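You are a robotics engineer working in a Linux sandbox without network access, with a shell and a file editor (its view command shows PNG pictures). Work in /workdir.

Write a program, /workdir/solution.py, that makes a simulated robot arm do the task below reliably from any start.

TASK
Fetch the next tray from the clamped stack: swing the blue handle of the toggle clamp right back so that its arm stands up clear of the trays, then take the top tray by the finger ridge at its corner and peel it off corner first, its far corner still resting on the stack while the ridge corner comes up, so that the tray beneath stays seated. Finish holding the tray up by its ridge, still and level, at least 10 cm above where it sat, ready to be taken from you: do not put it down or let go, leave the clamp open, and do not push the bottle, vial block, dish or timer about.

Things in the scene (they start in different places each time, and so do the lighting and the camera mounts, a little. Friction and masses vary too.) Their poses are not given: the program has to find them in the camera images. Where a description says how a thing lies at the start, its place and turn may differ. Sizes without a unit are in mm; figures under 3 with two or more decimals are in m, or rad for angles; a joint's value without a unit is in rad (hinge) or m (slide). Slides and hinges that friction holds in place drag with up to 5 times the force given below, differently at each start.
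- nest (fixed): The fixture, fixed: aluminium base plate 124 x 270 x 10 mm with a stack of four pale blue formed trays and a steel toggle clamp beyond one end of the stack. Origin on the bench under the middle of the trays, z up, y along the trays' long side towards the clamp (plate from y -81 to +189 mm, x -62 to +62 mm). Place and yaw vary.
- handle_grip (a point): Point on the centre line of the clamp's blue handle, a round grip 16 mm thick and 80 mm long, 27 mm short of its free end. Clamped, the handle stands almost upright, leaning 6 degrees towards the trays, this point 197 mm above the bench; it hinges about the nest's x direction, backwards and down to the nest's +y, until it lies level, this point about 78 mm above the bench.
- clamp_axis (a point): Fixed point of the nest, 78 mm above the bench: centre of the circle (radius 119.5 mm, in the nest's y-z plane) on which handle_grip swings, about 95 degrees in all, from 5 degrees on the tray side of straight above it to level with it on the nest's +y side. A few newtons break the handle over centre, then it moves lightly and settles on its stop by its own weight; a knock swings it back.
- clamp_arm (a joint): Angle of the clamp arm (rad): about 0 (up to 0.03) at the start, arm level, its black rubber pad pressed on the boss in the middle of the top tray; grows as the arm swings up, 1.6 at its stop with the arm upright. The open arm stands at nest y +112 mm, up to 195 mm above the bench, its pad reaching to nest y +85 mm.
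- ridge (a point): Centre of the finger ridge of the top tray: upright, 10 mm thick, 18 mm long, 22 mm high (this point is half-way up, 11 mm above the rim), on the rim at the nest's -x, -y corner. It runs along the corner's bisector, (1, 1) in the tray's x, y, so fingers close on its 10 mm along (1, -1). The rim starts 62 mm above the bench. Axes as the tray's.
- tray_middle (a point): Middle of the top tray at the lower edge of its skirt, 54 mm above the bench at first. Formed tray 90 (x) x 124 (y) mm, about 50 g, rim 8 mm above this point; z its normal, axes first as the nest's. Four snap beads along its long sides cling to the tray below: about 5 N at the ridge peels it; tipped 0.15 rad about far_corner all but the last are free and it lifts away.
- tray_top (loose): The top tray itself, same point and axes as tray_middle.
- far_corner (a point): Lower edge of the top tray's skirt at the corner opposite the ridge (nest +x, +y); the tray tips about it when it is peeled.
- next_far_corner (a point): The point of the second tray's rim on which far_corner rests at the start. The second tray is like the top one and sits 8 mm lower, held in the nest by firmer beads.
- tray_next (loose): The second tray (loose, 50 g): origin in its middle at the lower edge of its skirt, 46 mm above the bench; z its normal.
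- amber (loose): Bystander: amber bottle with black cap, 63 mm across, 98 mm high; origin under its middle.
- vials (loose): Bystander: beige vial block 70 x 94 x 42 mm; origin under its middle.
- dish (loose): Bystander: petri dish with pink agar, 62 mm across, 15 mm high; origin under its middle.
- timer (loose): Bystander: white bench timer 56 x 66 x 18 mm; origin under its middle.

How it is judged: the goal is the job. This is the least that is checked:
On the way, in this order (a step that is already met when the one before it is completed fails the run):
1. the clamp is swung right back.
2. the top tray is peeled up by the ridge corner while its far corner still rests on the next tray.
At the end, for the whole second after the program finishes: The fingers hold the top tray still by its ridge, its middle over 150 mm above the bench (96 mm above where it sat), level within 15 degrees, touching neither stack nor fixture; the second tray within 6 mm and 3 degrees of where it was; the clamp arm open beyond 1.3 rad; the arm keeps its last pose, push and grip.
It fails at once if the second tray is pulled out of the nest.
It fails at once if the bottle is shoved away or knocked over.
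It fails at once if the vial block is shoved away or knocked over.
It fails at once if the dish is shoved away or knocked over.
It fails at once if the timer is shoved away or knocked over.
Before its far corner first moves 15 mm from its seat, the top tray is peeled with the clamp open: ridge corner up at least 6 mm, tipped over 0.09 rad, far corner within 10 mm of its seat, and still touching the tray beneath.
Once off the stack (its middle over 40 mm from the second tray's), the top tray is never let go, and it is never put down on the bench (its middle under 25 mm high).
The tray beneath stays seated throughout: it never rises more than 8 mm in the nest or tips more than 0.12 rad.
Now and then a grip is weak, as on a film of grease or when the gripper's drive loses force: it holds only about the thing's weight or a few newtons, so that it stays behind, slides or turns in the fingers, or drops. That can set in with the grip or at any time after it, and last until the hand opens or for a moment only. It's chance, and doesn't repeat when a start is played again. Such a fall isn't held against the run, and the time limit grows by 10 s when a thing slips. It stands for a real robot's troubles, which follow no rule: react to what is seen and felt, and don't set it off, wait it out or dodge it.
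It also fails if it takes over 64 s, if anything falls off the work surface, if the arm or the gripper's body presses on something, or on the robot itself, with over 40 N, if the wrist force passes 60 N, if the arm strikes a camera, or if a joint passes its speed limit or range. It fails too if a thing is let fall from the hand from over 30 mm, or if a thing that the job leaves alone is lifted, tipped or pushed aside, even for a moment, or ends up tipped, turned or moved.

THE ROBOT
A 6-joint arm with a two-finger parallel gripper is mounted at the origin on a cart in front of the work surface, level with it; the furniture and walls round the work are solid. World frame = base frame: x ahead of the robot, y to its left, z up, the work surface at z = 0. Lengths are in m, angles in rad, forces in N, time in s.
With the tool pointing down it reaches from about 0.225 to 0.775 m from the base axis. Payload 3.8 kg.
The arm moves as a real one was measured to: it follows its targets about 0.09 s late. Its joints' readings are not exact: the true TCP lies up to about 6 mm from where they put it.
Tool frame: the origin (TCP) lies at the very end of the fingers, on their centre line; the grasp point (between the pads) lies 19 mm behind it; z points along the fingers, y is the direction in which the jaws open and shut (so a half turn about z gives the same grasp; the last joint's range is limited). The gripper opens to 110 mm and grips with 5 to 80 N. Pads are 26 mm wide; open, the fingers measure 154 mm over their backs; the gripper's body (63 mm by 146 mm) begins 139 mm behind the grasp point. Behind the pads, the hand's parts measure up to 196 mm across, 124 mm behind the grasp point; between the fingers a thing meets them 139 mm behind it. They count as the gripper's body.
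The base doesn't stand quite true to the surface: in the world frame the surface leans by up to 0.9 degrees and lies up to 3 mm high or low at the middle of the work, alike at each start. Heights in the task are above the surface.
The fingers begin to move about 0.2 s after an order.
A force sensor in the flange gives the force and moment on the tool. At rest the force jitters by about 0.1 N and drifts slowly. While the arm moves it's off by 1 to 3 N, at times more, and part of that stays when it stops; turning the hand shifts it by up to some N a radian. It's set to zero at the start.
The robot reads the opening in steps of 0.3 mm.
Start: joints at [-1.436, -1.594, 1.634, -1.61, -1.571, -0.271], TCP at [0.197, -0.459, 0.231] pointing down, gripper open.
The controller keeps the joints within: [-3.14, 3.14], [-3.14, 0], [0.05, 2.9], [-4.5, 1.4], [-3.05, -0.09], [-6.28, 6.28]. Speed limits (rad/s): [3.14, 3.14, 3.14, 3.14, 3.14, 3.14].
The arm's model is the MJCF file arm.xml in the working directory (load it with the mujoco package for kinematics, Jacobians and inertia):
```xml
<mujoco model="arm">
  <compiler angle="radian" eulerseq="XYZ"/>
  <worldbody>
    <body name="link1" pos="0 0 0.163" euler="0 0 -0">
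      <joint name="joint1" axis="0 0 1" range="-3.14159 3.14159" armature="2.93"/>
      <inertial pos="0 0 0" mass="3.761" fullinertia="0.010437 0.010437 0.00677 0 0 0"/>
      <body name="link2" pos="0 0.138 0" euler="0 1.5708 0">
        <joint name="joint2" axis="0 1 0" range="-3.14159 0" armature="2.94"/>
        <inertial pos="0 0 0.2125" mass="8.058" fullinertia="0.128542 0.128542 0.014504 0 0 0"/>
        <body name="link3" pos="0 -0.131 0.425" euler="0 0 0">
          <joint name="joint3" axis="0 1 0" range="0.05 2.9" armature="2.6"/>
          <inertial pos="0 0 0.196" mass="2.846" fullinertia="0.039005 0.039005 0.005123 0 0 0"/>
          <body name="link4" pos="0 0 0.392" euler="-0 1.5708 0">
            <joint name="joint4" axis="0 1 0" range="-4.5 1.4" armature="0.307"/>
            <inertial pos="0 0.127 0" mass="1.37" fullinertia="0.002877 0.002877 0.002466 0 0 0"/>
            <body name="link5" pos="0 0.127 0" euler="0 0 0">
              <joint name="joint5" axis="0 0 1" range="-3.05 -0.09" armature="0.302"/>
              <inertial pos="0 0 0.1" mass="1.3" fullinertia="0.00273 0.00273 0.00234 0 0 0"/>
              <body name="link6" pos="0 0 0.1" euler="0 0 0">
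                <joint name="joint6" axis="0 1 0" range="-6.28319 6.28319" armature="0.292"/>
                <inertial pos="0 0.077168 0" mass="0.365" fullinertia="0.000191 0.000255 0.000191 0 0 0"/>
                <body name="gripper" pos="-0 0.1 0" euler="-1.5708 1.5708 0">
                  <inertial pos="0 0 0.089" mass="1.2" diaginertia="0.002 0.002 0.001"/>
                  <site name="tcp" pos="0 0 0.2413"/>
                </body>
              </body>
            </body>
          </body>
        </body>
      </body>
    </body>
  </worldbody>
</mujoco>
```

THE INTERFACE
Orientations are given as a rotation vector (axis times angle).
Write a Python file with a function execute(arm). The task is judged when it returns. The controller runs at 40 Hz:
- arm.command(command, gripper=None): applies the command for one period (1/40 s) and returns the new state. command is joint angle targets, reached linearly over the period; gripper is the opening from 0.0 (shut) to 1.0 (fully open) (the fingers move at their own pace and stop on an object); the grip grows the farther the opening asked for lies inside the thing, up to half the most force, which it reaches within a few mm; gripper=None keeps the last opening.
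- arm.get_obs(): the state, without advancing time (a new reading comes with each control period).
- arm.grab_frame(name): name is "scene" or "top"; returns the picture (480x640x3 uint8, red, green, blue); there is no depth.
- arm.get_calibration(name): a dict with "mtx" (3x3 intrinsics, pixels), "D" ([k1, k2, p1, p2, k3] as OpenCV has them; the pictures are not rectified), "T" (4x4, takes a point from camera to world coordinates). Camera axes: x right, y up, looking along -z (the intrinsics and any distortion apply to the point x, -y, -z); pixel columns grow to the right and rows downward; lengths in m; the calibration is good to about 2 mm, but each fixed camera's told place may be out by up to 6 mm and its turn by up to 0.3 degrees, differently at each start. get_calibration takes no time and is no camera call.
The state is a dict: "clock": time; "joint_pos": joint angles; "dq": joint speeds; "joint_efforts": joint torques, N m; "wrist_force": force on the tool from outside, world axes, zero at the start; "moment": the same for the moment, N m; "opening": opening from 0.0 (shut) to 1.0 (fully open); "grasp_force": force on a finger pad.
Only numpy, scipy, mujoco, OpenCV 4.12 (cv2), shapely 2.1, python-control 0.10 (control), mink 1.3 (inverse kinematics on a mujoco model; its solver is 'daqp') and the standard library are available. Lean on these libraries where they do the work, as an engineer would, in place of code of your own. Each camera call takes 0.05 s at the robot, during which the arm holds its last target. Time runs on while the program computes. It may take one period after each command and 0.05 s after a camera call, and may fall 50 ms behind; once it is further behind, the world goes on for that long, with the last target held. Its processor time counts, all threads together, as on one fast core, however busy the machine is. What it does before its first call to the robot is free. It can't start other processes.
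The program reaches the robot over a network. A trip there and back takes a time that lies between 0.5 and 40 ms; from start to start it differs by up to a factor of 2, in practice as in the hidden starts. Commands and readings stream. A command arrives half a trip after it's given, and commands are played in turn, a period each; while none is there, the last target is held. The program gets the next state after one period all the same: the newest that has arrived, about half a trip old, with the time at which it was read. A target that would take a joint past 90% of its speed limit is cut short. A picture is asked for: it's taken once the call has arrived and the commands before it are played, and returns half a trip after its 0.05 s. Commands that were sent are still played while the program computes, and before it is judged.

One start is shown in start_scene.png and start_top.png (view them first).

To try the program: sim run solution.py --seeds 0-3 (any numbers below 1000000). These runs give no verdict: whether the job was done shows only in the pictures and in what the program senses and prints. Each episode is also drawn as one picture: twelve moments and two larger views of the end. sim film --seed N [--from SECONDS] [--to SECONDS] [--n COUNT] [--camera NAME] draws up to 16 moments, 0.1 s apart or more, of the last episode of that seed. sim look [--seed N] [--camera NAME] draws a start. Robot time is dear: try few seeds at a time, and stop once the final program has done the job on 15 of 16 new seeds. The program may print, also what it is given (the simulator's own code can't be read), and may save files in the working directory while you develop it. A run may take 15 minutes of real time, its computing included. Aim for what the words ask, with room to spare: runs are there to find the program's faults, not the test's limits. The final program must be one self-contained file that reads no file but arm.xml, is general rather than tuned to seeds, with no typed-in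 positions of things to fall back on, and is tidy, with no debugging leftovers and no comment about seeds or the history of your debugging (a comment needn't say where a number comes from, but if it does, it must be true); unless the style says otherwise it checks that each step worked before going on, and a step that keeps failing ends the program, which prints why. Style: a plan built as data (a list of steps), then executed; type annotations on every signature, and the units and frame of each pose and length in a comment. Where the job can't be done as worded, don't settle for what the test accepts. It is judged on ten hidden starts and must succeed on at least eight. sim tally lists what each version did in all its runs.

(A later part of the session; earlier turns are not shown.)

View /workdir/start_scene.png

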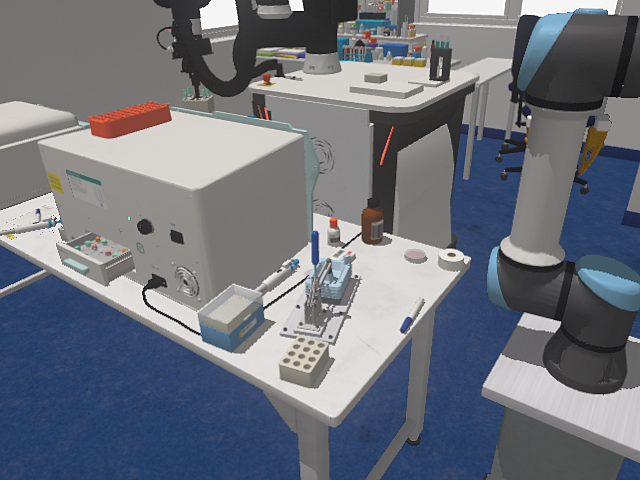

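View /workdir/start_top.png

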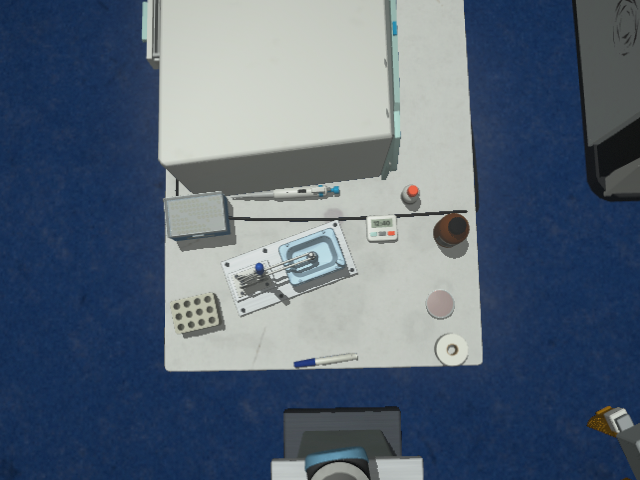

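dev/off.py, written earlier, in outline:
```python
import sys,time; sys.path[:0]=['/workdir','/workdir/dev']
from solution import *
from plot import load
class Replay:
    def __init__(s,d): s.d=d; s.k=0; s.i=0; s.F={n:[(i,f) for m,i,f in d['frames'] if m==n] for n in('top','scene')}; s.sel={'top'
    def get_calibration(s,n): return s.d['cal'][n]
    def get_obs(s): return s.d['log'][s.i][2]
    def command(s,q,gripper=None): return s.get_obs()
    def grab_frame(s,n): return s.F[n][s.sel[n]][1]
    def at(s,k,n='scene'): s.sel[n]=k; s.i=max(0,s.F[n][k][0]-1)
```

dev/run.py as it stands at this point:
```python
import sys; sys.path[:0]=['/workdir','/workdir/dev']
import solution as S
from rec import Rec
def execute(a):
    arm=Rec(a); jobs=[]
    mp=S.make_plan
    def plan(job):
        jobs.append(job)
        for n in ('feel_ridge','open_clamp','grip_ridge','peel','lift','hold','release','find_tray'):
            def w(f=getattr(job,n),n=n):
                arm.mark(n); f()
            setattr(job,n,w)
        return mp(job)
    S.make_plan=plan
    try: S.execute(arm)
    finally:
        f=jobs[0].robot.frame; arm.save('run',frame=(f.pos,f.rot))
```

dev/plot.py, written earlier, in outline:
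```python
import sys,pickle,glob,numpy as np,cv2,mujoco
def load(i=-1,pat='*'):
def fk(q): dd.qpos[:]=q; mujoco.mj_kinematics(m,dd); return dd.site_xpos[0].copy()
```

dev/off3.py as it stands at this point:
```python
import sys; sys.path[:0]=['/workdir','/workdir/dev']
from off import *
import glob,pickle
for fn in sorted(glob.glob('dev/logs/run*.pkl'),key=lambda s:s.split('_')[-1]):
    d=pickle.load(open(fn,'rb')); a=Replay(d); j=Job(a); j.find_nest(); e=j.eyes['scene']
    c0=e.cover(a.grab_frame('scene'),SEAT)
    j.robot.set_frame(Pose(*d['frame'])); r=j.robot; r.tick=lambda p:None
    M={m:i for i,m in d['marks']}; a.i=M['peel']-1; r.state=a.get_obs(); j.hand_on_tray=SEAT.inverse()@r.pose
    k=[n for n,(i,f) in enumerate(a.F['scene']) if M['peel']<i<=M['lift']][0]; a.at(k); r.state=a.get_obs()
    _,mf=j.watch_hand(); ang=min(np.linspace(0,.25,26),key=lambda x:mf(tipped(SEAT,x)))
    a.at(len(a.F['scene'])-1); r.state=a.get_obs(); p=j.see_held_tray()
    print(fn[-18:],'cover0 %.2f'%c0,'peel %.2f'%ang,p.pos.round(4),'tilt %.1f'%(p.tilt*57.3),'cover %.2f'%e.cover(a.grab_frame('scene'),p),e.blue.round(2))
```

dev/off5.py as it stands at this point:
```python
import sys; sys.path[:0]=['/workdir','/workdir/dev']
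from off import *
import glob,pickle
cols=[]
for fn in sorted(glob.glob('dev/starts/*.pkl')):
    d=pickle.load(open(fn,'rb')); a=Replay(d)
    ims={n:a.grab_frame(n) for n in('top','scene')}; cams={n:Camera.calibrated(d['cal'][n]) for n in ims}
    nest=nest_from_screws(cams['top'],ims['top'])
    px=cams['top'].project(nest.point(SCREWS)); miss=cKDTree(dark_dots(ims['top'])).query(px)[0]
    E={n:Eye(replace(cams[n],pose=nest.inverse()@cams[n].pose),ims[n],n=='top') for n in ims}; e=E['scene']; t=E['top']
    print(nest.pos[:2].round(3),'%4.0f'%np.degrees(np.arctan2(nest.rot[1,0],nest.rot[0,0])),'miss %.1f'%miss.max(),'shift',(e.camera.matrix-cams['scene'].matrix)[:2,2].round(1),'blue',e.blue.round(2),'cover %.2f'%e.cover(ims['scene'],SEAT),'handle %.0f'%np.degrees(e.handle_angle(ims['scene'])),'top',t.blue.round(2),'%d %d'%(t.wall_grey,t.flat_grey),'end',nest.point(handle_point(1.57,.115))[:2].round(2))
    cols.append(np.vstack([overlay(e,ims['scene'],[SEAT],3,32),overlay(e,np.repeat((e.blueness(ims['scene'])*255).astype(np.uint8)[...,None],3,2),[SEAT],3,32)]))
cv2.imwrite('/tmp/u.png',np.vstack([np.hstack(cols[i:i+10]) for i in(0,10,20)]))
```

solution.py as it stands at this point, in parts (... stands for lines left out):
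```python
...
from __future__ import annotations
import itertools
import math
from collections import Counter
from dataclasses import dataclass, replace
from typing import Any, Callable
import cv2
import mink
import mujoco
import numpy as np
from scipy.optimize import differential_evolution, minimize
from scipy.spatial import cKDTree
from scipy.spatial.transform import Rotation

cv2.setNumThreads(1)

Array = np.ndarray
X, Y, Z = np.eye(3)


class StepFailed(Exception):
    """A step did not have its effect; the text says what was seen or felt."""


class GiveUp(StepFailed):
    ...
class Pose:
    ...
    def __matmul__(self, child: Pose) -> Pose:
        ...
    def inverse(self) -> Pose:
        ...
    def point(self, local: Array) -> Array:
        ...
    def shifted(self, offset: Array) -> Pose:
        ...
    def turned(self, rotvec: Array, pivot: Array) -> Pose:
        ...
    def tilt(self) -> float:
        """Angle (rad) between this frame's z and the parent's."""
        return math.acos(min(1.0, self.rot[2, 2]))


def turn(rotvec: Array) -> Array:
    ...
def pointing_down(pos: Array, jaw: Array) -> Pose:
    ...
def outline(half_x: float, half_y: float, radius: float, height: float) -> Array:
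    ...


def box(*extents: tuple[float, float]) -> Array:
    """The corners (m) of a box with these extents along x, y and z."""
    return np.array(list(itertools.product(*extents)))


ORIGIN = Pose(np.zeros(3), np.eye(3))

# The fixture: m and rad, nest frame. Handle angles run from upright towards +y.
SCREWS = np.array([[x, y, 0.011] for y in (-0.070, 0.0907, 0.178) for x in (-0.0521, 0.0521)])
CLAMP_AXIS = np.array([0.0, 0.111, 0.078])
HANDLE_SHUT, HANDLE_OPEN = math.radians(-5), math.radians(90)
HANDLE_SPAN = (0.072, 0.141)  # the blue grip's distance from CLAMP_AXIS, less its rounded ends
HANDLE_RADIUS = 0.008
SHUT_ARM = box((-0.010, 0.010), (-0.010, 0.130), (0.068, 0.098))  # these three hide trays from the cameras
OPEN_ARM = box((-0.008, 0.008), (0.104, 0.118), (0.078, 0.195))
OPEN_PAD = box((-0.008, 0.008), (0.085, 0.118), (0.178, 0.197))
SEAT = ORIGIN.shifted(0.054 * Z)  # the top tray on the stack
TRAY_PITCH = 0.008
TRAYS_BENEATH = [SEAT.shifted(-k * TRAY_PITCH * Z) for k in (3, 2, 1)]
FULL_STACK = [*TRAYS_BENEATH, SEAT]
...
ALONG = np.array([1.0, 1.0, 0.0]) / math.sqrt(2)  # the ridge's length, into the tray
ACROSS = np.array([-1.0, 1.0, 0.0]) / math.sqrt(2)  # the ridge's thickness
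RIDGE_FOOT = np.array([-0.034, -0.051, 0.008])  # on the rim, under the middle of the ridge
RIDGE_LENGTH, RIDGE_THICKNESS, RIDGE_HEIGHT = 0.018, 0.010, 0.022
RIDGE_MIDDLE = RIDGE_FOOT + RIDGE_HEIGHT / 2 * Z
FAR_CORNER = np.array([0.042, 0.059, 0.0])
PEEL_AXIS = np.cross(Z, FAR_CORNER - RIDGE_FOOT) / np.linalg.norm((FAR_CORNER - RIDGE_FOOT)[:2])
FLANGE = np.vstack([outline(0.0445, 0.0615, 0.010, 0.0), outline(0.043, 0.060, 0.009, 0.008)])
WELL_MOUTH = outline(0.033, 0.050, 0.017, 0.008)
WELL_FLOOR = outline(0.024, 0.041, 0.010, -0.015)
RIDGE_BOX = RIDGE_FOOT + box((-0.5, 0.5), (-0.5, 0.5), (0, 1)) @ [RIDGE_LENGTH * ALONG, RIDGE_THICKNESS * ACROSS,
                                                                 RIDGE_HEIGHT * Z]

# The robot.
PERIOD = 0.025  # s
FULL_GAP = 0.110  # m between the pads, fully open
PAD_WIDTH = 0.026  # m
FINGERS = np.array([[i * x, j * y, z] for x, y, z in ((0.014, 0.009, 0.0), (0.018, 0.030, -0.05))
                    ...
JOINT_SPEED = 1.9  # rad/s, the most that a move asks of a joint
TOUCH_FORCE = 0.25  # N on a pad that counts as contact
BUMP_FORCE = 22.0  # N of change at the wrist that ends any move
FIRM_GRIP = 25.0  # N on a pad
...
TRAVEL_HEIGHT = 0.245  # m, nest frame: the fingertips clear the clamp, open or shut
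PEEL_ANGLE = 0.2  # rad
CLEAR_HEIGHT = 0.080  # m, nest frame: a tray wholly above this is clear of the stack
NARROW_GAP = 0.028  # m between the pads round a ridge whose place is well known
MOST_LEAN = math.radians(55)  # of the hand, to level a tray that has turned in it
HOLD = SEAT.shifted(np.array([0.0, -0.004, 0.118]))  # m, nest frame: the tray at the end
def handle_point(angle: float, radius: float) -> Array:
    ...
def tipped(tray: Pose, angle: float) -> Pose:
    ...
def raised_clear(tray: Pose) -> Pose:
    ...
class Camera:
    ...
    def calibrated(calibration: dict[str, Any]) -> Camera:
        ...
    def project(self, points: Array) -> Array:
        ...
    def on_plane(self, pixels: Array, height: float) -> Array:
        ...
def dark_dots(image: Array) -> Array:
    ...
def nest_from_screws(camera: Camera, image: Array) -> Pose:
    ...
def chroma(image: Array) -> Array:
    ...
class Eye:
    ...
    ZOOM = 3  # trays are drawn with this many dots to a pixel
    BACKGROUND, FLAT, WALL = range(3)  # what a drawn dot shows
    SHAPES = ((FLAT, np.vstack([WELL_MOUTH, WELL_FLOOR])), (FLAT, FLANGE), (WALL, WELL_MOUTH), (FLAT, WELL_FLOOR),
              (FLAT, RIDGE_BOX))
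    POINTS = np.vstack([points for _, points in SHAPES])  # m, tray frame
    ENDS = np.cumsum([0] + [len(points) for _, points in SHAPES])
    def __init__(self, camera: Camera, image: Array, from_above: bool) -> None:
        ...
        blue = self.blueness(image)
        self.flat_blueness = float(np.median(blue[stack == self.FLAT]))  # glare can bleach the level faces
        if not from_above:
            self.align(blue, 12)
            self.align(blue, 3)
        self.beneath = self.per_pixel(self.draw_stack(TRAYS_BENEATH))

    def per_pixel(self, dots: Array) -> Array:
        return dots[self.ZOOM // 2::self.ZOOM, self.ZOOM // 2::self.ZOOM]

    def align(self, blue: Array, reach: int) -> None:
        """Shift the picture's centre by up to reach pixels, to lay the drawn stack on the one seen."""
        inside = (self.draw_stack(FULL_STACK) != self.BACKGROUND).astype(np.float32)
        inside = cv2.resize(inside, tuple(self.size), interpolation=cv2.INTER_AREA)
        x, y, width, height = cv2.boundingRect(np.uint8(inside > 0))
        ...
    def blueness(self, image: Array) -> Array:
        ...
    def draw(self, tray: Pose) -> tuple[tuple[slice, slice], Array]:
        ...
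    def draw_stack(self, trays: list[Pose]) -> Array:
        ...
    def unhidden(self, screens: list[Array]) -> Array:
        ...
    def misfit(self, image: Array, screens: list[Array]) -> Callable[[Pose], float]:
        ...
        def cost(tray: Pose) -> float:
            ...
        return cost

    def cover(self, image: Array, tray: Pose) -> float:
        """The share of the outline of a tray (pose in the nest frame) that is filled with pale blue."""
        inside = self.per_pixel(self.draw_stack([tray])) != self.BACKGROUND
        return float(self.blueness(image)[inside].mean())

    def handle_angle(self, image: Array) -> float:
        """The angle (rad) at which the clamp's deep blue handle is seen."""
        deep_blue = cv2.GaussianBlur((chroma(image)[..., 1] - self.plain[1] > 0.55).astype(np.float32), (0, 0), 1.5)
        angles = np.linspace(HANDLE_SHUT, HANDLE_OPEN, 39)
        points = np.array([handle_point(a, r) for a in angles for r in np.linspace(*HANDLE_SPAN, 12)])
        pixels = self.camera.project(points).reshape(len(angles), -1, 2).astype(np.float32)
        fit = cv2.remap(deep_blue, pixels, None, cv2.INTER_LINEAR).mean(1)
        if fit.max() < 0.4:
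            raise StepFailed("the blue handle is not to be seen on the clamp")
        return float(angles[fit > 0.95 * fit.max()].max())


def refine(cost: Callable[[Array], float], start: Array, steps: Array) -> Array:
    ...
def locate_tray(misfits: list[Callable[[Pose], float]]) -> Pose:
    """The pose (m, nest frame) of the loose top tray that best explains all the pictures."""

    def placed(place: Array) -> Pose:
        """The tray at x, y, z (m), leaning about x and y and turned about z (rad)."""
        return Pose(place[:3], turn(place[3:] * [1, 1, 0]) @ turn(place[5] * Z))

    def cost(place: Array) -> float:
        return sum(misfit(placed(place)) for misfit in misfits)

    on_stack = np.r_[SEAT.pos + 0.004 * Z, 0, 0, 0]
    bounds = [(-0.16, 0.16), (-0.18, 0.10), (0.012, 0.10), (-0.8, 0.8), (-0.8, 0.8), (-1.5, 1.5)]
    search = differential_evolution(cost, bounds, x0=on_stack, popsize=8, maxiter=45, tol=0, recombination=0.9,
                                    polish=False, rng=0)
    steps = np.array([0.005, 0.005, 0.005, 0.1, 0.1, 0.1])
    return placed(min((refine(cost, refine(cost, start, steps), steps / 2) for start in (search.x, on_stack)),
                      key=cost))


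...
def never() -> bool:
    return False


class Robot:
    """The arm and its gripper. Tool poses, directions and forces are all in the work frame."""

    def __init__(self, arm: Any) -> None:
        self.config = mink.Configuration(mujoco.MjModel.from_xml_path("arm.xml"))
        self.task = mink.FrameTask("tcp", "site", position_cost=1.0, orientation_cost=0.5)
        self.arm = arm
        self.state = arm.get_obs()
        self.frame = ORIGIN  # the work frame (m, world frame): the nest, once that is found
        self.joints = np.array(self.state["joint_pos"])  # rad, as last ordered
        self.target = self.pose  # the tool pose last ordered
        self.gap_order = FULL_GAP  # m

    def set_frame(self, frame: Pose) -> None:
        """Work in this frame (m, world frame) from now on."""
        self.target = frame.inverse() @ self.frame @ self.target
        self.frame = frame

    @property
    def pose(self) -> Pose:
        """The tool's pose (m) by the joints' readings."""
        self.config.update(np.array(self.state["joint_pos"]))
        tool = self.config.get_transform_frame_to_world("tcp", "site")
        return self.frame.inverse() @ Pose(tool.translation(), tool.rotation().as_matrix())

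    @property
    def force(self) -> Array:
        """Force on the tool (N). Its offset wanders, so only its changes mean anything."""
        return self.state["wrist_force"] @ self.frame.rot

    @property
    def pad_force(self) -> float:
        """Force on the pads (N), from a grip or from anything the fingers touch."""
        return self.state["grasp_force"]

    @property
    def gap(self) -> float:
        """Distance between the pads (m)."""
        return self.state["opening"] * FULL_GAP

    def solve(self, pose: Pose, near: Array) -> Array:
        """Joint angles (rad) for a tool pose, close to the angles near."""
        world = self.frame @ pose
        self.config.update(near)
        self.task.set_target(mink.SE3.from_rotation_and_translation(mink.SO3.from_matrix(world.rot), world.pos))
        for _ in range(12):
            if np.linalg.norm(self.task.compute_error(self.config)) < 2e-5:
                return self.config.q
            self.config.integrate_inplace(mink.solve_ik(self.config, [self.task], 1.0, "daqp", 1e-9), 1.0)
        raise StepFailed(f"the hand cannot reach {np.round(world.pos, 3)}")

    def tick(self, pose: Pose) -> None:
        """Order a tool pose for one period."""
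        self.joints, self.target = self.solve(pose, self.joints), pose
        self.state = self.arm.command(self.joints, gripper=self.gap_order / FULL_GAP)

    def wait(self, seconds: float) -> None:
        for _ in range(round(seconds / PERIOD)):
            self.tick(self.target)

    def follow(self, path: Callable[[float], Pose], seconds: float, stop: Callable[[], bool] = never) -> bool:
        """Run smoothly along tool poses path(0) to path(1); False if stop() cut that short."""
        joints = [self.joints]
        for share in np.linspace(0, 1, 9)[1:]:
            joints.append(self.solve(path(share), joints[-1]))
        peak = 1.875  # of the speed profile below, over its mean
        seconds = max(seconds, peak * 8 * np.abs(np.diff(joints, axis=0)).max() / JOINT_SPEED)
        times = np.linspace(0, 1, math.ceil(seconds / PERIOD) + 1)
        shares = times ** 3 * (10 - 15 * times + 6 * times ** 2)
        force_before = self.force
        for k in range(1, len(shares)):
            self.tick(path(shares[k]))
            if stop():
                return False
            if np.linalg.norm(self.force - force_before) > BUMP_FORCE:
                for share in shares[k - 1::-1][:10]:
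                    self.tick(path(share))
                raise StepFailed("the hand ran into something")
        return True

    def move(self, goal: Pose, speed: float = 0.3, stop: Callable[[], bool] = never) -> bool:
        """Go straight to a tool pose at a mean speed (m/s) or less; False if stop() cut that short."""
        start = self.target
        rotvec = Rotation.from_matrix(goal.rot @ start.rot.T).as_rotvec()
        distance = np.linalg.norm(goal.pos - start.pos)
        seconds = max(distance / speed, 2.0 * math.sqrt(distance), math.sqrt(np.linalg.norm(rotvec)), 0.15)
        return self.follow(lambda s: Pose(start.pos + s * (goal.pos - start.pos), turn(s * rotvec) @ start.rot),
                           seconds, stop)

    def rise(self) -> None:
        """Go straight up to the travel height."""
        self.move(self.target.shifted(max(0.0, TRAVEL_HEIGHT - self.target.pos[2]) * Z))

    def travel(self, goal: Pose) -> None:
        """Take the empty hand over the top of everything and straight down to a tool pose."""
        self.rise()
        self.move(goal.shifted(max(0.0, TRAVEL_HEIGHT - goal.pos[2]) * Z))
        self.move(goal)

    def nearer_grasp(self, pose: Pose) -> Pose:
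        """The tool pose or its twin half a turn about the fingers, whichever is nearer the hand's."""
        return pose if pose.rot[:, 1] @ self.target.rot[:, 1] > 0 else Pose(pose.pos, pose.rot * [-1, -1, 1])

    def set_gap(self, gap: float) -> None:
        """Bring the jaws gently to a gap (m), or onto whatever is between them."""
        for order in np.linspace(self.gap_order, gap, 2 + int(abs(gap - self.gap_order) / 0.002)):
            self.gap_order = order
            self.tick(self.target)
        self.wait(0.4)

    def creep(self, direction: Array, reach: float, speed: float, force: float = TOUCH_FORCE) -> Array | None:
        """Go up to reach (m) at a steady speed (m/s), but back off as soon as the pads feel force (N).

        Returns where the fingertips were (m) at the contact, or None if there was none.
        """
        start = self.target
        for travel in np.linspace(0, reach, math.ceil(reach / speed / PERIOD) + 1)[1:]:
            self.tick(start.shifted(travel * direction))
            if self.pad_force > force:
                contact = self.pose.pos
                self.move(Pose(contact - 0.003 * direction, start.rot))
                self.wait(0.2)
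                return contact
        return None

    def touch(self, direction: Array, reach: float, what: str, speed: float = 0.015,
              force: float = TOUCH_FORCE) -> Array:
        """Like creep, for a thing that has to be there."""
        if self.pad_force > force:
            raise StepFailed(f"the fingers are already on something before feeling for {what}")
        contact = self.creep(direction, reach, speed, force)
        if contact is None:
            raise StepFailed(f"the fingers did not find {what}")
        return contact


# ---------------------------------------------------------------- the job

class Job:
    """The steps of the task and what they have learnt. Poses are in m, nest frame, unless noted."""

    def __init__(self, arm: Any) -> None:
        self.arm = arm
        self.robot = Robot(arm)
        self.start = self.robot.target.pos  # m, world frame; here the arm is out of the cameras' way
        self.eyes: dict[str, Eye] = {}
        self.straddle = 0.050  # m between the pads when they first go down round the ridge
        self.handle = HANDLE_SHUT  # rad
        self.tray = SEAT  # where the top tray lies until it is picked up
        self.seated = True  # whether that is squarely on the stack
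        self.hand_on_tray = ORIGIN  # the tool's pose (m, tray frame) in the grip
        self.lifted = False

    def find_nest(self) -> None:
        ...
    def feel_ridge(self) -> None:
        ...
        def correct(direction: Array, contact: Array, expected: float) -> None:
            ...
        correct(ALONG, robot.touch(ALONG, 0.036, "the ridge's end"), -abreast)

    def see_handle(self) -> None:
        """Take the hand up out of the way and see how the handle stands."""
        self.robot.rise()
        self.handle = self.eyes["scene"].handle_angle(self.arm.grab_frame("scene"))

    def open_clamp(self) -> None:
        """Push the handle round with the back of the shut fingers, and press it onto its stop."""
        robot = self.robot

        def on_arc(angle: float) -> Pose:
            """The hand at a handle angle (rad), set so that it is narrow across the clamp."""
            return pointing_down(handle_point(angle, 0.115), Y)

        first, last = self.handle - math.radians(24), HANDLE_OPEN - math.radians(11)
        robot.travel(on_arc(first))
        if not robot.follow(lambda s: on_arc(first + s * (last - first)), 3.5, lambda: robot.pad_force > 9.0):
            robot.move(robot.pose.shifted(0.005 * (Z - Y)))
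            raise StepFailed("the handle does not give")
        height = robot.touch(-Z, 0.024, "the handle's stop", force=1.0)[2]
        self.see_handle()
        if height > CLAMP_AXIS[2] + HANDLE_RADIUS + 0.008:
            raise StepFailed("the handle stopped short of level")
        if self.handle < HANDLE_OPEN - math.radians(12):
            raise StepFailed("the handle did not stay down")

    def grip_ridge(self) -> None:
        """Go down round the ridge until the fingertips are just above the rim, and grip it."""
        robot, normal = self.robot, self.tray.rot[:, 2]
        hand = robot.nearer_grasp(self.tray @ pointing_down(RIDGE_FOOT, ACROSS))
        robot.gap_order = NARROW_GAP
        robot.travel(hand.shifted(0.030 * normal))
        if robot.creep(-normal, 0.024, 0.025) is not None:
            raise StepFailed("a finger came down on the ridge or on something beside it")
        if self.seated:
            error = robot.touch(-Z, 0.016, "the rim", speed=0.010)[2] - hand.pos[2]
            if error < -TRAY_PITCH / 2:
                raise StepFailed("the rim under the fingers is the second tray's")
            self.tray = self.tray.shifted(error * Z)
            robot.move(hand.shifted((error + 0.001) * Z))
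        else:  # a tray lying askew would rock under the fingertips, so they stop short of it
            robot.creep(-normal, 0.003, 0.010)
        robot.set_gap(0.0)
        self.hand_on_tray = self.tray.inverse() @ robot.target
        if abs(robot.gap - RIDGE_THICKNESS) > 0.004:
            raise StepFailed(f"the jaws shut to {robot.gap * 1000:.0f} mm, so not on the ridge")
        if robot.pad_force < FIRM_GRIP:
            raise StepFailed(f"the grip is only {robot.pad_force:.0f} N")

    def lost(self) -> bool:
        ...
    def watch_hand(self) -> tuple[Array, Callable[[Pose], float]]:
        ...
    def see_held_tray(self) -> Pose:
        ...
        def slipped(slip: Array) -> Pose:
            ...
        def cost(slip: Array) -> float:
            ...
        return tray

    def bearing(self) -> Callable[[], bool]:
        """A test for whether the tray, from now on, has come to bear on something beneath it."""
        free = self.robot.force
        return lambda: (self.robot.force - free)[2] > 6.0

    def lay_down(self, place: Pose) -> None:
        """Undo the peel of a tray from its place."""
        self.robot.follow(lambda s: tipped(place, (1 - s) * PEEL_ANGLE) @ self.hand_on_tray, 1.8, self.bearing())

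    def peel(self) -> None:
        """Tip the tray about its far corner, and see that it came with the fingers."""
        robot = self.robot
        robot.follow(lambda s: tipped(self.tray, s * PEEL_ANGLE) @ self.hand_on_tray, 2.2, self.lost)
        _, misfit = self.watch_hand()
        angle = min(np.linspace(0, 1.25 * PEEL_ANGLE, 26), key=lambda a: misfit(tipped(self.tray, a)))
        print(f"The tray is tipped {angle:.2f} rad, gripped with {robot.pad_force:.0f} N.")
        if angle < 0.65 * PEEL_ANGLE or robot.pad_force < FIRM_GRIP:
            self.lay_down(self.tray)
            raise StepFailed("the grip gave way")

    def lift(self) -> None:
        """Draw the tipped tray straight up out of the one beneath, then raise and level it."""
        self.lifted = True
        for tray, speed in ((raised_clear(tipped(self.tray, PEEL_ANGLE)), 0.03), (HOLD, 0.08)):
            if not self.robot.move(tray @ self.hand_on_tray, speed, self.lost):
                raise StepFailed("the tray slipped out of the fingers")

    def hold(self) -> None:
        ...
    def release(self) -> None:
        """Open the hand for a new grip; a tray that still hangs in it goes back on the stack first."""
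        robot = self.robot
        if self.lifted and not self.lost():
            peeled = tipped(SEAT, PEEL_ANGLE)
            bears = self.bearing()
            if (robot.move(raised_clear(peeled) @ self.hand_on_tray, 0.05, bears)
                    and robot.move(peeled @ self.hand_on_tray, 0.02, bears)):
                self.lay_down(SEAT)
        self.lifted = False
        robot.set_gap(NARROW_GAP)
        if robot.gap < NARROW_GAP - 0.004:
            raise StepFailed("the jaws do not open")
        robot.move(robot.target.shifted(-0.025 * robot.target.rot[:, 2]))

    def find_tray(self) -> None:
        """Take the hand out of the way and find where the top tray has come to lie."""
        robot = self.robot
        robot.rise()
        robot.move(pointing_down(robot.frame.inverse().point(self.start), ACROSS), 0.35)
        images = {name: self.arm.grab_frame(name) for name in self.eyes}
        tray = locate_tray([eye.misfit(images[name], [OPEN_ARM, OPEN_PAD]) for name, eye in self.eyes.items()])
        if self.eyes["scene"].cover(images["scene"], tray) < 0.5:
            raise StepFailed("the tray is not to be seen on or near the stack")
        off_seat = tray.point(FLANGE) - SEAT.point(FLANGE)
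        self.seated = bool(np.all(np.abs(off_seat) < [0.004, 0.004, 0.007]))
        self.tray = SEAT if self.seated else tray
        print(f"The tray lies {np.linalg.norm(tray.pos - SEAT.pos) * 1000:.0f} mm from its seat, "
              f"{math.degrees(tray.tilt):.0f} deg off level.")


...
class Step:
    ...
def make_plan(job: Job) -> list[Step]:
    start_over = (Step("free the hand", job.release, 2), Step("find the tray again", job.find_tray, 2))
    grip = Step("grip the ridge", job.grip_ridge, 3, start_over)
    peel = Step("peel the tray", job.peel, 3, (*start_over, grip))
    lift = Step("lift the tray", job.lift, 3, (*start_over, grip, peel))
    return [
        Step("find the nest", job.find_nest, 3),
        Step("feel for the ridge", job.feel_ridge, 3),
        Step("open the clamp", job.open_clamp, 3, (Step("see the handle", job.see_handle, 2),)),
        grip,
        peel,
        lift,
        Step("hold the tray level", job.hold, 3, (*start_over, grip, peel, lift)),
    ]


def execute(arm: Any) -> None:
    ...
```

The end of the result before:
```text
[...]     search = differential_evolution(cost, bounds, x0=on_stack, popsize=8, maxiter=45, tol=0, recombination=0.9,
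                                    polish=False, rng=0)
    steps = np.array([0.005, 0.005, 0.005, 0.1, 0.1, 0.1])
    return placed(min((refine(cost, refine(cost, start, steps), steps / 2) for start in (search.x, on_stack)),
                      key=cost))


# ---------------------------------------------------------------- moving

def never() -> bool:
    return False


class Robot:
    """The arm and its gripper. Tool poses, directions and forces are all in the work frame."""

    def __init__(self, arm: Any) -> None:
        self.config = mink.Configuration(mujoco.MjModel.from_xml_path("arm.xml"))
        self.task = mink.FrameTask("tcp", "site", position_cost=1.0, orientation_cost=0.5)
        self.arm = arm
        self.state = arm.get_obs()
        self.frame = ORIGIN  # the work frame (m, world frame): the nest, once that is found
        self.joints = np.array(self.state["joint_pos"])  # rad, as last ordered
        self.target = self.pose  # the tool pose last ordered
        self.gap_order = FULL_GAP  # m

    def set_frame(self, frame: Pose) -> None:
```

```bash
cd /workdir && python - <<'E'
s=open('solution.py').read()
def rep(a,b):
    global s
    assert s.count(a)==1,(s.count(a),a); s=s.replace(a,b)
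rep("math.acos(min(1.0, self.rot[2, 2]))","math.acos(np.clip(self.rot[2, 2], -1.0, 1.0))")
rep("X, Y, Z = np.eye(3)","_, Y, Z = np.eye(3)")
rep('''ORIGIN = Pose(np.zeros(3), np.eye(3))

''','''ORIGIN = Pose(np.zeros(3), np.eye(3))

# Sizes that the task does not give were measured or estimated from the cameras' pictures.

''')
rep("# these three hide trays from the cameras","# these three can hide a tray from a camera")
rep('''RIDGE_BOX = RIDGE_FOOT + box((-0.5, 0.5), (-0.5, 0.5), (0, 1)) @ [RIDGE_LENGTH * ALONG, RIDGE_THICKNESS * ACROSS,
                                                                 RIDGE_HEIGHT * Z]''','''RIDGE_EDGES = np.array([RIDGE_LENGTH * ALONG, RIDGE_THICKNESS * ACROSS, RIDGE_HEIGHT * Z])
RIDGE_BOX = RIDGE_FOOT + box((-0.5, 0.5), (-0.5, 0.5), (0, 1)) @ RIDGE_EDGES''')
rep('''    def per_pixel(self, dots: Array) -> Array:
''','''    def per_pixel(self, dots: Array) -> Array:
        """The middle dot of each pixel of a zoomed picture."""
''')
rep("    on_stack = np.r_[SEAT.pos + 0.004 * Z, 0, 0, 0]\n","    on_stack = np.r_[SEAT.pos + 0.004 * Z, 0, 0, 0]  # a place, as are the bounds and the steps\n")
rep('''    """The steps of the task and what they have learnt. Poses are in m, nest frame, unless noted."""''','''    """The steps of the task and what they have learnt.

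    Poses and lengths are in m and in the nest frame unless noted; speeds are in m/s, forces in N.
    """''')
rep('''        self.hand_on_tray = ORIGIN''','''        self.peel_by = PEEL_ANGLE  # rad it still has to be tipped from there
        self.hand_on_tray = ORIGIN''')
rep('''    def lay_down(self, place: Pose) -> None:
        """Undo the peel of a tray from its place."""
        self.robot.follow(lambda s: tipped(place, (1 - s) * PEEL_ANGLE) @''','''    def lay_down(self, place: Pose, angle: float) -> None:
        """Lower a tray that is tipped by angle (rad) back to its place."""
        self.robot.follow(lambda s: tipped(place, (1 - s) * angle) @''')
rep("tipped(self.tray, s * PEEL_ANGLE)","tipped(self.tray, s * self.peel_by)")
rep('''        print(f"The tray is tipped {angle:.2f} rad,''','''        print(f"The tray is tipped by {angle:.2f} rad,''')
rep('''        if angle < 0.65 * PEEL_ANGLE or robot.pad_force < FIRM_GRIP:
            self.lay_down(self.tray)''','''        if angle < self.peel_by - 0.07 or robot.pad_force < FIRM_GRIP:
            self.lay_down(self.tray, self.peel_by)''')
rep("raised_clear(tipped(self.tray, PEEL_ANGLE))","raised_clear(tipped(self.tray, self.peel_by))")
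rep("self.lay_down(SEAT)","self.lay_down(SEAT, PEEL_ANGLE)")
rep('''        self.tray = SEAT if self.seated else tray
''','''        self.tray = SEAT if self.seated else tray
        already = Rotation.from_matrix(self.tray.rot).as_rotvec() @ PEEL_AXIS  # rad
        self.peel_by = float(np.clip(PEEL_ANGLE - already, 0.4 * PEEL_ANGLE, PEEL_ANGLE))
''')
open('solution.py','w').write(s)
E
grep -n '\bX\b' solution.py; sim run solution.py --seeds 100-103
```

```text
seed 100: ran (31.05 s, 0.12 s of it while the program computed)
  peaks (forces smoothed over 0.04 s; joint_speed as a share of its limit): {'wrist_N': 5.61, 'joint_speed': 0.56}
  printed:
      0.3 s  find the nest: done
     11.4 s  feel for the ridge: done
     19.5 s  open the clamp: done
     24.8 s  grip the ridge: done
    The tray is tipped by 0.19 rad, gripped with 40 N.
     27.3 s  peel the tray: done
     29.2 s  lift the tray: done
    The tray is 120 mm above its seat, 1 deg off level, gripped with 40 N.
     29.7 s  hold the tray level: done
seed 101: ran (30.16 s, 0.12 s of it while the program computed)
  peaks (forces smoothed over 0.04 s; joint_speed as a share of its limit): {'wrist_N': 8.55, 'joint_speed': 0.58}
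  printed:
      0.3 s  find the nest: done
     10.4 s  feel for the ridge: done
     18.6 s  open the clamp: done
     23.9 s  grip the ridge: done
    The tray is tipped by 0.19 rad, gripped with 40 N.
     26.4 s  peel the tray: done
     28.3 s  lift the tray: done
    The tray is 120 mm above its seat, 0 deg off level, gripped with 40 N.
     28.8 s  hold the tray level: done
seed 102: ran (29.67 s, 0.12 s of it while the program computed)
  peaks (forces smoothed over 0.04 s; joint_speed as a share of its limit): {'wrist_N': 11.31, 'joint_speed': 0.56}
  printed:
      0.3 s  find the nest: done
     10.1 s  feel for the ridge: done
     18.1 s  open the clamp: done
     23.5 s  grip the ridge: done
    The tray is tipped by 0.18 rad, gripped with 40 N.
     25.9 s  peel the tray: done
     27.8 s  lift the tray: done
    The tray is 119 mm above its seat, 1 deg off level, gripped with 40 N.
     28.3 s  hold the tray level: done
seed 103: ran (29.2 s, 0.12 s of it while the program computed)
  peaks (forces smoothed over 0.04 s; joint_speed as a share of its limit): {'wrist_N': 9.21, 'joint_speed': 0.58}
  printed:
      0.3 s  find the nest: done
      9.4 s  feel for the ridge: done
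     17.6 s  open the clamp: done
     23.0 s  grip the ridge: done
    The tray is tipped by 0.19 rad, gripped with 40 N.
     25.4 s  peel the tray: done
     27.4 s  lift the tray: done
    The tray is 120 mm above its seat, 1 deg off level, gripped with 40 N.
     27.9 s  hold the tray level: done
seed 100 drawn, picture: /workdir/pics/film_53_100.png
seed 101 drawn, picture: /workdir/pics/film_53_101.png
seed 102 drawn, picture: /workdir/pics/film_53_102.png
seed 103 drawn, picture: /workdir/pics/film_53_103.png
4 run
```

```bash
cd /workdir && sim run solution.py --seeds 104-107 | grep -v ': done'; sim run solution.py --seeds 108-111 | grep -v ': done'
```

```text
seed 104: ran (30.36 s, 0.12 s of it while the program computed)
  peaks (forces smoothed over 0.04 s; joint_speed as a share of its limit): {'wrist_N': 6.44, 'joint_speed': 0.56}
  printed:
    The tray is tipped by 0.17 rad, gripped with 40 N.
    The tray is 118 mm above its seat, 0 deg off level, gripped with 40 N.
seed 105: ran (19.62 s, 0.12 s of it while the program computed)
  peaks (forces smoothed over 0.04 s; joint_speed as a share of its limit): {'wrist_N': 8.42, 'joint_speed': 0.58}
  printed:
     17.8 s  open the clamp: FAILED, the blue handle is not to be seen on the clamp
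     18.1 s  see the handle: FAILED, the blue handle is not to be seen on the clamp
     18.3 s  see the handle: FAILED, the blue handle is not to be seen on the clamp
    Giving up: could not see the handle, as the blue handle is not to be seen on the clamp.
seed 106: ran (30.04 s, 0.12 s of it while the program computed)
  peaks (forces smoothed over 0.04 s; joint_speed as a share of its limit): {'wrist_N': 5.33, 'joint_speed': 0.58}
  printed:
    The tray is tipped by 0.19 rad, gripped with 40 N.
    The tray is 120 mm above its seat, 1 deg off level, gripped with 40 N.
seed 107: ran (30.56 s, 0.12 s of it while the program computed)
  peaks (forces smoothed over 0.04 s; joint_speed as a share of its limit): {'wrist_N': 8.38, 'joint_speed': 0.59}
  printed:
    The tray is tipped by 0.20 rad, gripped with 40 N.
    The tray is 120 mm above its seat, 1 deg off level, gripped with 40 N.
seed 104 drawn, picture: /workdir/pics/film_57_104.png
seed 105 drawn, picture: /workdir/pics/film_57_105.png
seed 106 drawn, picture: /workdir/pics/film_57_106.png
seed 107 drawn, picture: /workdir/pics/film_57_107.png
4 run
seed 108: ran (30.7 s, 0.12 s of it while the program computed)
  peaks (forces smoothed over 0.04 s; joint_speed as a share of its limit): {'wrist_N': 5.93, 'joint_speed': 0.59}
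  printed:
    The tray is tipped by 0.20 rad, gripped with 40 N.
    The tray is 120 mm above its seat, 2 deg off level, gripped with 40 N.
seed 109: ran (31.02 s, 0.12 s of it while the program computed)
  peaks (forces smoothed over 0.04 s; joint_speed as a share of its limit): {'wrist_N': 5.33, 'joint_speed': 0.59}
  printed:
    The tray is tipped by 0.18 rad, gripped with 40 N.
    The tray is 119 mm above its seat, 1 deg off level, gripped with 40 N.
seed 110: ran (29.97 s, 0.12 s of it while the program computed)
  peaks (forces smoothed over 0.04 s; joint_speed as a share of its limit): {'wrist_N': 5.97, 'joint_speed': 0.58}
  printed:
    The tray is tipped by 0.20 rad, gripped with 40 N.
    The tray is 118 mm above its seat, 1 deg off level, gripped with 40 N.
seed 111: ran (30.32 s, 0.12 s of it while the program computed)
  peaks (forces smoothed over 0.04 s; joint_speed as a share of its limit): {'wrist_N': 5.49, 'joint_speed': 0.59}
  printed:
    The tray is tipped by 0.20 rad, gripped with 40 N.
    The tray is 120 mm above its seat, 0 deg off level, gripped with 40 N.
seed 108 drawn, picture: /workdir/pics/film_61_108.png
seed 109 drawn, picture: /workdir/pics/film_61_109.png
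seed 110 drawn, picture: /workdir/pics/film_61_110.png
seed 111 drawn, picture: /workdir/pics/film_61_111.png
4 run
```

View /workdir/pics/film_57_105.png

```bash
cd /workdir && cat > dev/off6.py <<'E'
import sys; sys.path[:0]=['/workdir','/workdir/dev']
from off import *
import glob,pickle
for fn in sorted(glob.glob('dev/starts/*.pkl'))+sorted(glob.glob('dev/logs/[ri]*.pkl')):
    d=pickle.load(open(fn,'rb')); a=Replay(d)
    ims={n:a.grab_frame(n) for n in('top','scene')}; cams={n:Camera.calibrated(d['cal'][n]) for n in ims}
    nest=nest_from_screws(cams['top'],ims['top']); e=Eye(replace(cams['scene'],pose=nest.inverse()@cams['scene'].pose),ims['scene'],False)
    def val(im,ang):
        px=e.camera.project(np.array([handle_point(ang,r) for r in np.linspace(*HANDLE_SPAN,12)])).astype(np.float32)[None]
        return np.median(cv2.remap(chroma(im)[...,1]-e.plain[1],px,None,cv2.INTER_LINEAR))
    s='%.2f'%val(ims['scene'],HANDLE_SHUT)
    if d.get('marks'):
        M=[i for i,m in d['marks'] if m=='grip_ridge']
        if M: im=[f for i,f in a.F['scene'] if i<=M[0]][-1]; s+=' open %.2f %.0f'%(val(im,HANDLE_OPEN),np.degrees(e.handle_angle(im)))
    print(s,end=' | ')
E
python dev/off6.py
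```

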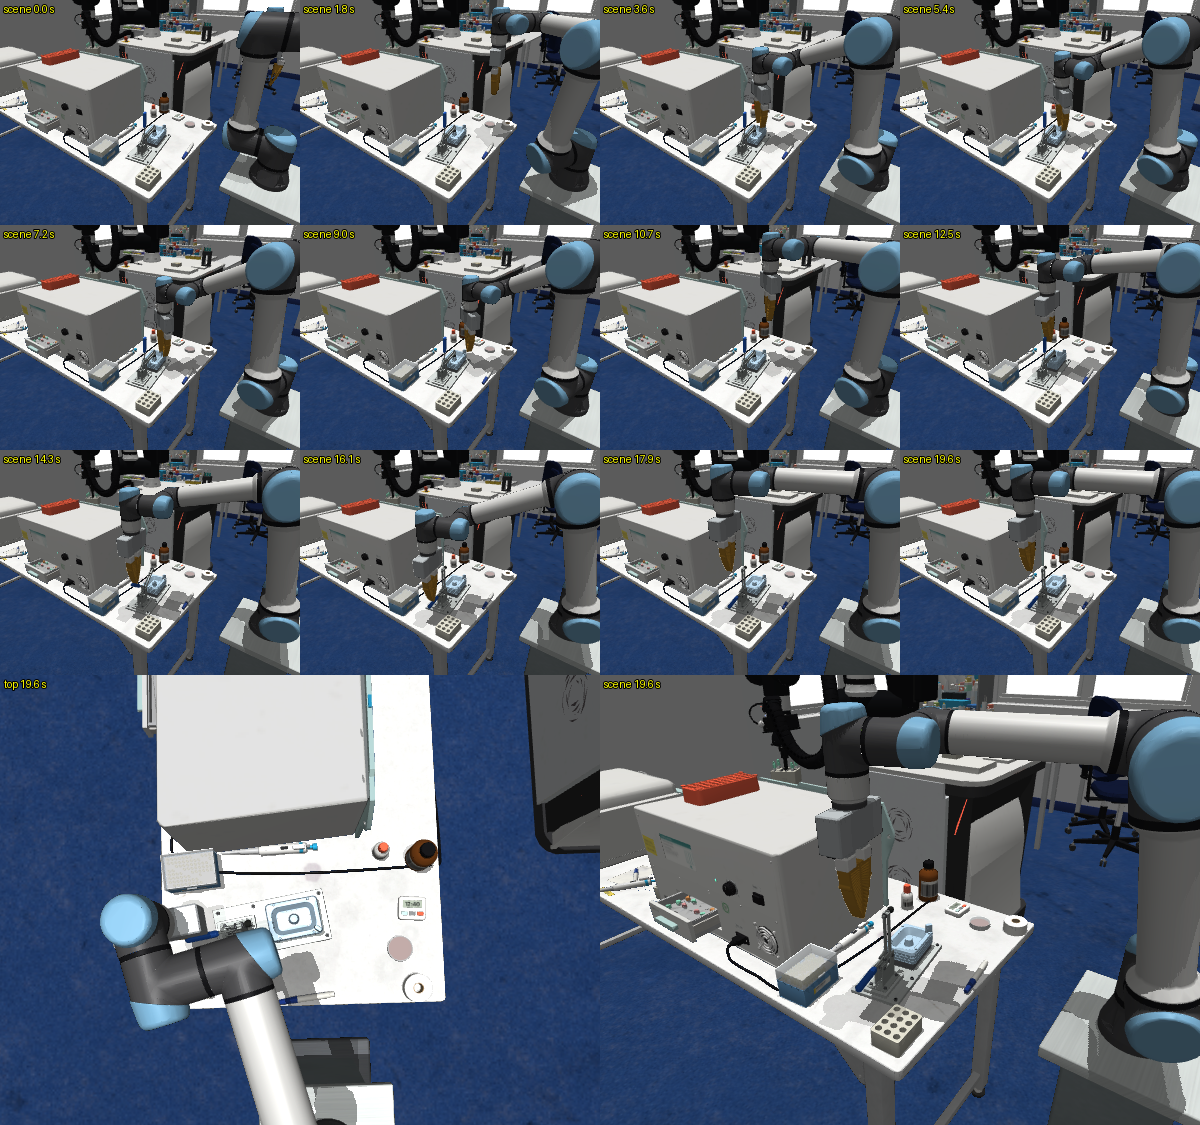

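```text
1.65 | 0.70 | 0.75 | 1.43 | 0.68 | 1.72 | 1.46 | 1.49 | 0.80 | 1.31 | 1.50 | 1.55 | 0.70 | 1.21 | 1.56 | 1.45 | 1.49 | 1.42 | 1.50 | 0.74 | 1.42 | 0.64 | 1.60 | 0.69 | 0.58 | 1.61 | 0.71 | 1.50 | 1.54 | 0.69 | 1.33 open 1.38 88 | 0.79 open 0.64 90 | 1.68 open 1.65 88 | 1.36 open 1.55 88 | 0.77 open 0.93 88 | 0.65 open 0.60 88 | 1.45 | 1.45 open 1.64 88 | 0.64 open 0.78 88 | 1.54 open 1.72 88 | 1.33 open 1.43 88 | 0.79 open 0.64 90 | 1.36 open 1.54 88 | 1.68 open 1.65 88 |
```

```bash
cd /workdir && sim run dev/run.py --seeds 105 | tail -7; cat > dev/off7.py <<'E'
import sys; sys.path[:0]=['/workdir','/workdir/dev']
from off import *
d=load(); a=Replay(d); j=Job(a); j.find_nest(); e=j.eyes['scene']; print((e.camera.matrix-d['cal']['scene']['mtx'])[:2,2])
out=[]
for im,ang in((a.F['scene'][0][1],HANDLE_SHUT),(a.F['scene'][1][1],HANDLE_OPEN)):
    v=chroma(im)[...,1]-e.plain[1]
    for I in (im[...,::-1],cv2.applyColorMap(np.clip(v*150,0,255).astype(np.uint8),cv2.COLORMAP_JET)):
        I=cv2.resize(I,None,fx=5,fy=5,interpolation=cv2.INTER_NEAREST)
        for p in e.camera.project(np.array([handle_point(ang,r) for r in np.linspace(*HANDLE_SPAN,12)]+list(SCREWS))): cv2.circle(I,tuple(((p+.5)*5).astype(int)),2,(255,255,255),-1)
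        out.append(I[230*5:360*5,265*5:360*5])
cv2.imwrite('/tmp/u.png',np.hstack(out))
E
python dev/off7.py
```

View /tmp/u.png

```text
     17.8 s  open the clamp: FAILED, the blue handle is not to be seen on the clamp
     18.1 s  see the handle: FAILED, the blue handle is not to be seen on the clamp
     18.3 s  see the handle: FAILED, the blue handle is not to be seen on the clamp
    Giving up: could not see the handle, as the blue handle is not to be seen on the clamp.
    log dev/logs/run_1799219519.58.pkl
seed 105 drawn, picture: /workdir/pics/film_62_105.png
1 run
[ 4.14506711 -3.88369444]
```

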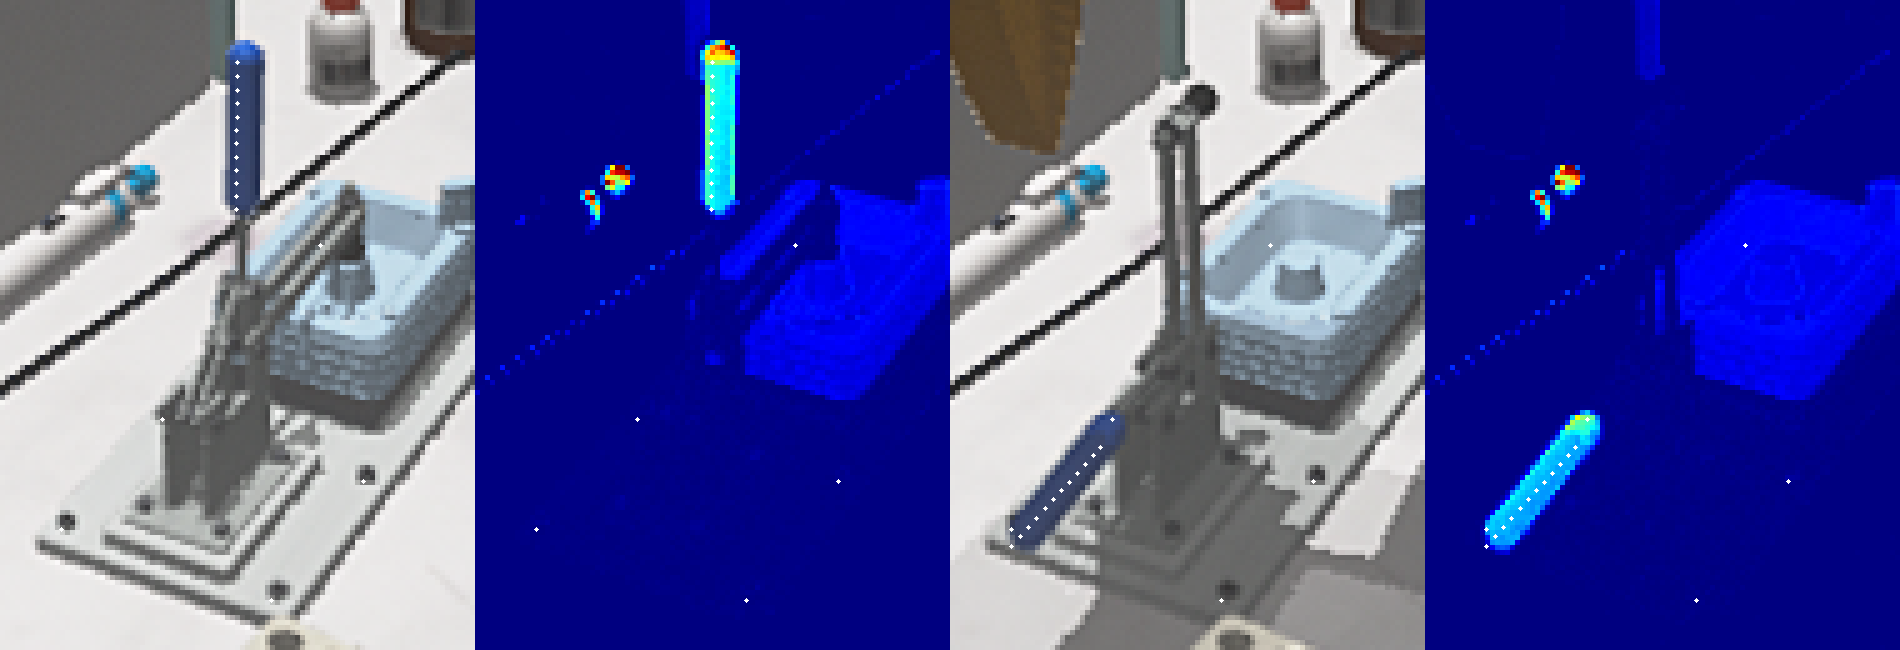

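```bash
cd /workdir && python - <<'E'
s=open('solution.py').read()
def rep(a,b):
    global s
    assert s.count(a)==1,(s.count(a),a); s=s.replace(a,b)
rep('''    def handle_angle(self, image: Array) -> float:
        """The angle (rad) at which the clamp's deep blue handle is seen."""
        deep_blue = cv2.GaussianBlur((chroma(image)[..., 1] - self.plain[1] > 0.55).astype(np.float32), (0, 0), 1.5)
''','''    def handle_angle(self, image: Array) -> float | None:
        """The angle (rad) at which the clamp's handle, a deeper blue than the trays, is seen, if it is."""
        deeper = chroma(image)[..., 1] - self.plain[1] > 1.6 * self.blue[1]
        deep_blue = cv2.GaussianBlur(deeper.astype(np.float32), (0, 0), 1.5)
''')
rep('''        if fit.max() < 0.4:
            raise StepFailed("the blue handle is not to be seen on the clamp")
        return float(angles[fit > 0.95 * fit.max()].max())''','''        return float(angles[fit > 0.95 * fit.max()].max()) if fit.max() > 0.4 else None''')
rep('''        self.handle = self.eyes["scene"].handle_angle(self.arm.grab_frame("scene"))
''','''        seen = self.eyes["scene"].handle_angle(self.arm.grab_frame("scene"))
        if seen is None:
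            print("The handle is not to be seen; going by where it was last felt.")
        else:
            self.handle = seen
''')
rep('''        height = robot.touch(-Z, 0.024, "the handle's stop", force=1.0)[2]
        self.see_handle()
        if height > CLAMP_AXIS[2] + HANDLE_RADIUS + 0.008:
            raise StepFailed("the handle stopped short of level")
''','''        _, out, up = robot.touch(-Z, 0.024, "the handle's stop", force=1.0) - HANDLE_RADIUS * Z - CLAMP_AXIS
        self.handle = math.atan2(out, up)
        if self.handle < HANDLE_OPEN - math.radians(5):
            raise StepFailed("the handle stopped short of level")
        self.see_handle()
''')
rep('''        self.handle = HANDLE_SHUT  # rad
''','''        self.handle = HANDLE_SHUT  # rad, as last seen or felt
''')
rep('''(Step("see the handle", job.see_handle, 2),)''','''(Step("look at the handle", job.see_handle, 2),)''')
open('solution.py','w').write(s)
E
sed -i "s/s='%.2f'%val(ims\['scene'\],HANDLE_SHUT)/s='x%.1f %.0f'%(val(ims['scene'],HANDLE_SHUT)\/e.blue[1],np.degrees(e.handle_angle(ims['scene'])))/; s/m=='grip_ridge'\]/m=='grip_ridge'] or [10**9]/; s/(val(im,HANDLE_OPEN),/(val(im,HANDLE_OPEN)\/e.blue[1],/" dev/off6.py; python dev/off6.py; echo
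python - <<'E'
import sys,glob,pickle; sys.path[:0]=['/workdir','/workdir/dev']
from plot import *; import solution as S
for fn in sorted(glob.glob('dev/logs/[ri]*.pkl')):
    d=pickle.load(open(fn,'rb'))
    if not d['log']: continue
    M=[i for i,m in d['marks'] if m=='open_clamp'][0]; fr=S.Pose(*d['frame']); L=d['log'][M:M+330]
    P=np.array([fr.inverse().point(fk(l[2]['joint_pos'])) for l in L]); F=np.array([l[2]['grasp_force'] for l in L])
    low=(P[:,1]>0.215)&(P[:,2]<0.101); k=np.argmax(low&(F>1)); print('stop z %.1f'%(P[k,2]*1e3),'swing peak %.1f'%F[10:][~low[10:]].max(),end=' | ')
E
```

```text
x6.8 -5 | x3.0 -5 | x4.1 -5 | x6.2 -5 | x3.7 -5 | x7.6 -5 | x6.6 -5 | x7.5 -5 | x4.2 -5 | x6.1 -5 | x6.5 -5 | x6.6 -5 | x3.8 -2 | x5.6 -5 | x6.7 -5 | x6.3 -5 | x6.2 -5 | x6.5 -5 | x6.8 -5 | x3.7 -5 | x6.1 -5 | x3.4 -5 | x6.1 -5 | x3.4 -5 | x3.4 -5 | x7.4 -5 | x3.6 -5 | x7.0 -5 | x7.0 -5 | x3.6 -5 | x5.9 -5 open 6.10 88 | x4.0 -5 open 3.26 90 | x7.4 -5 open 7.32 90 | x6.9 -5 open 7.83 90 | x3.7 -5 open 4.47 88 | x3.8 -5 open 3.51 88 | x6.1 -5 | x6.1 -5 open 6.95 88 | x3.4 -5 open 4.16 90 | x7.0 -5 open 7.79 88 | x5.9 -5 open 6.31 88 | x4.0 -5 open 3.25 90 | x6.9 -5 open 7.80 90 | x7.4 -5 open 7.32 90 | x3.7 -5 open 2.72 90 | 
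stop z 88.4 swing peak 1.4 | stop z 88.3 swing peak 1.4 | stop z 87.6 swing peak 1.5 | stop z 88.8 swing peak 1.3 | stop z 87.2 swing peak 1.5 | stop z 86.9 swing peak 1.2 | stop z 88.0 swing peak 1.4 | stop z 87.3 swing peak 1.7 | stop z 86.9 swing peak 1.4 | stop z 88.4 swing peak 1.4 | stop z 88.3 swing peak 1.4 | stop z 88.8 swing peak 1.3 | stop z 87.6 swing peak 1.5 | stop z 87.5 swing peak 1.1 |
```

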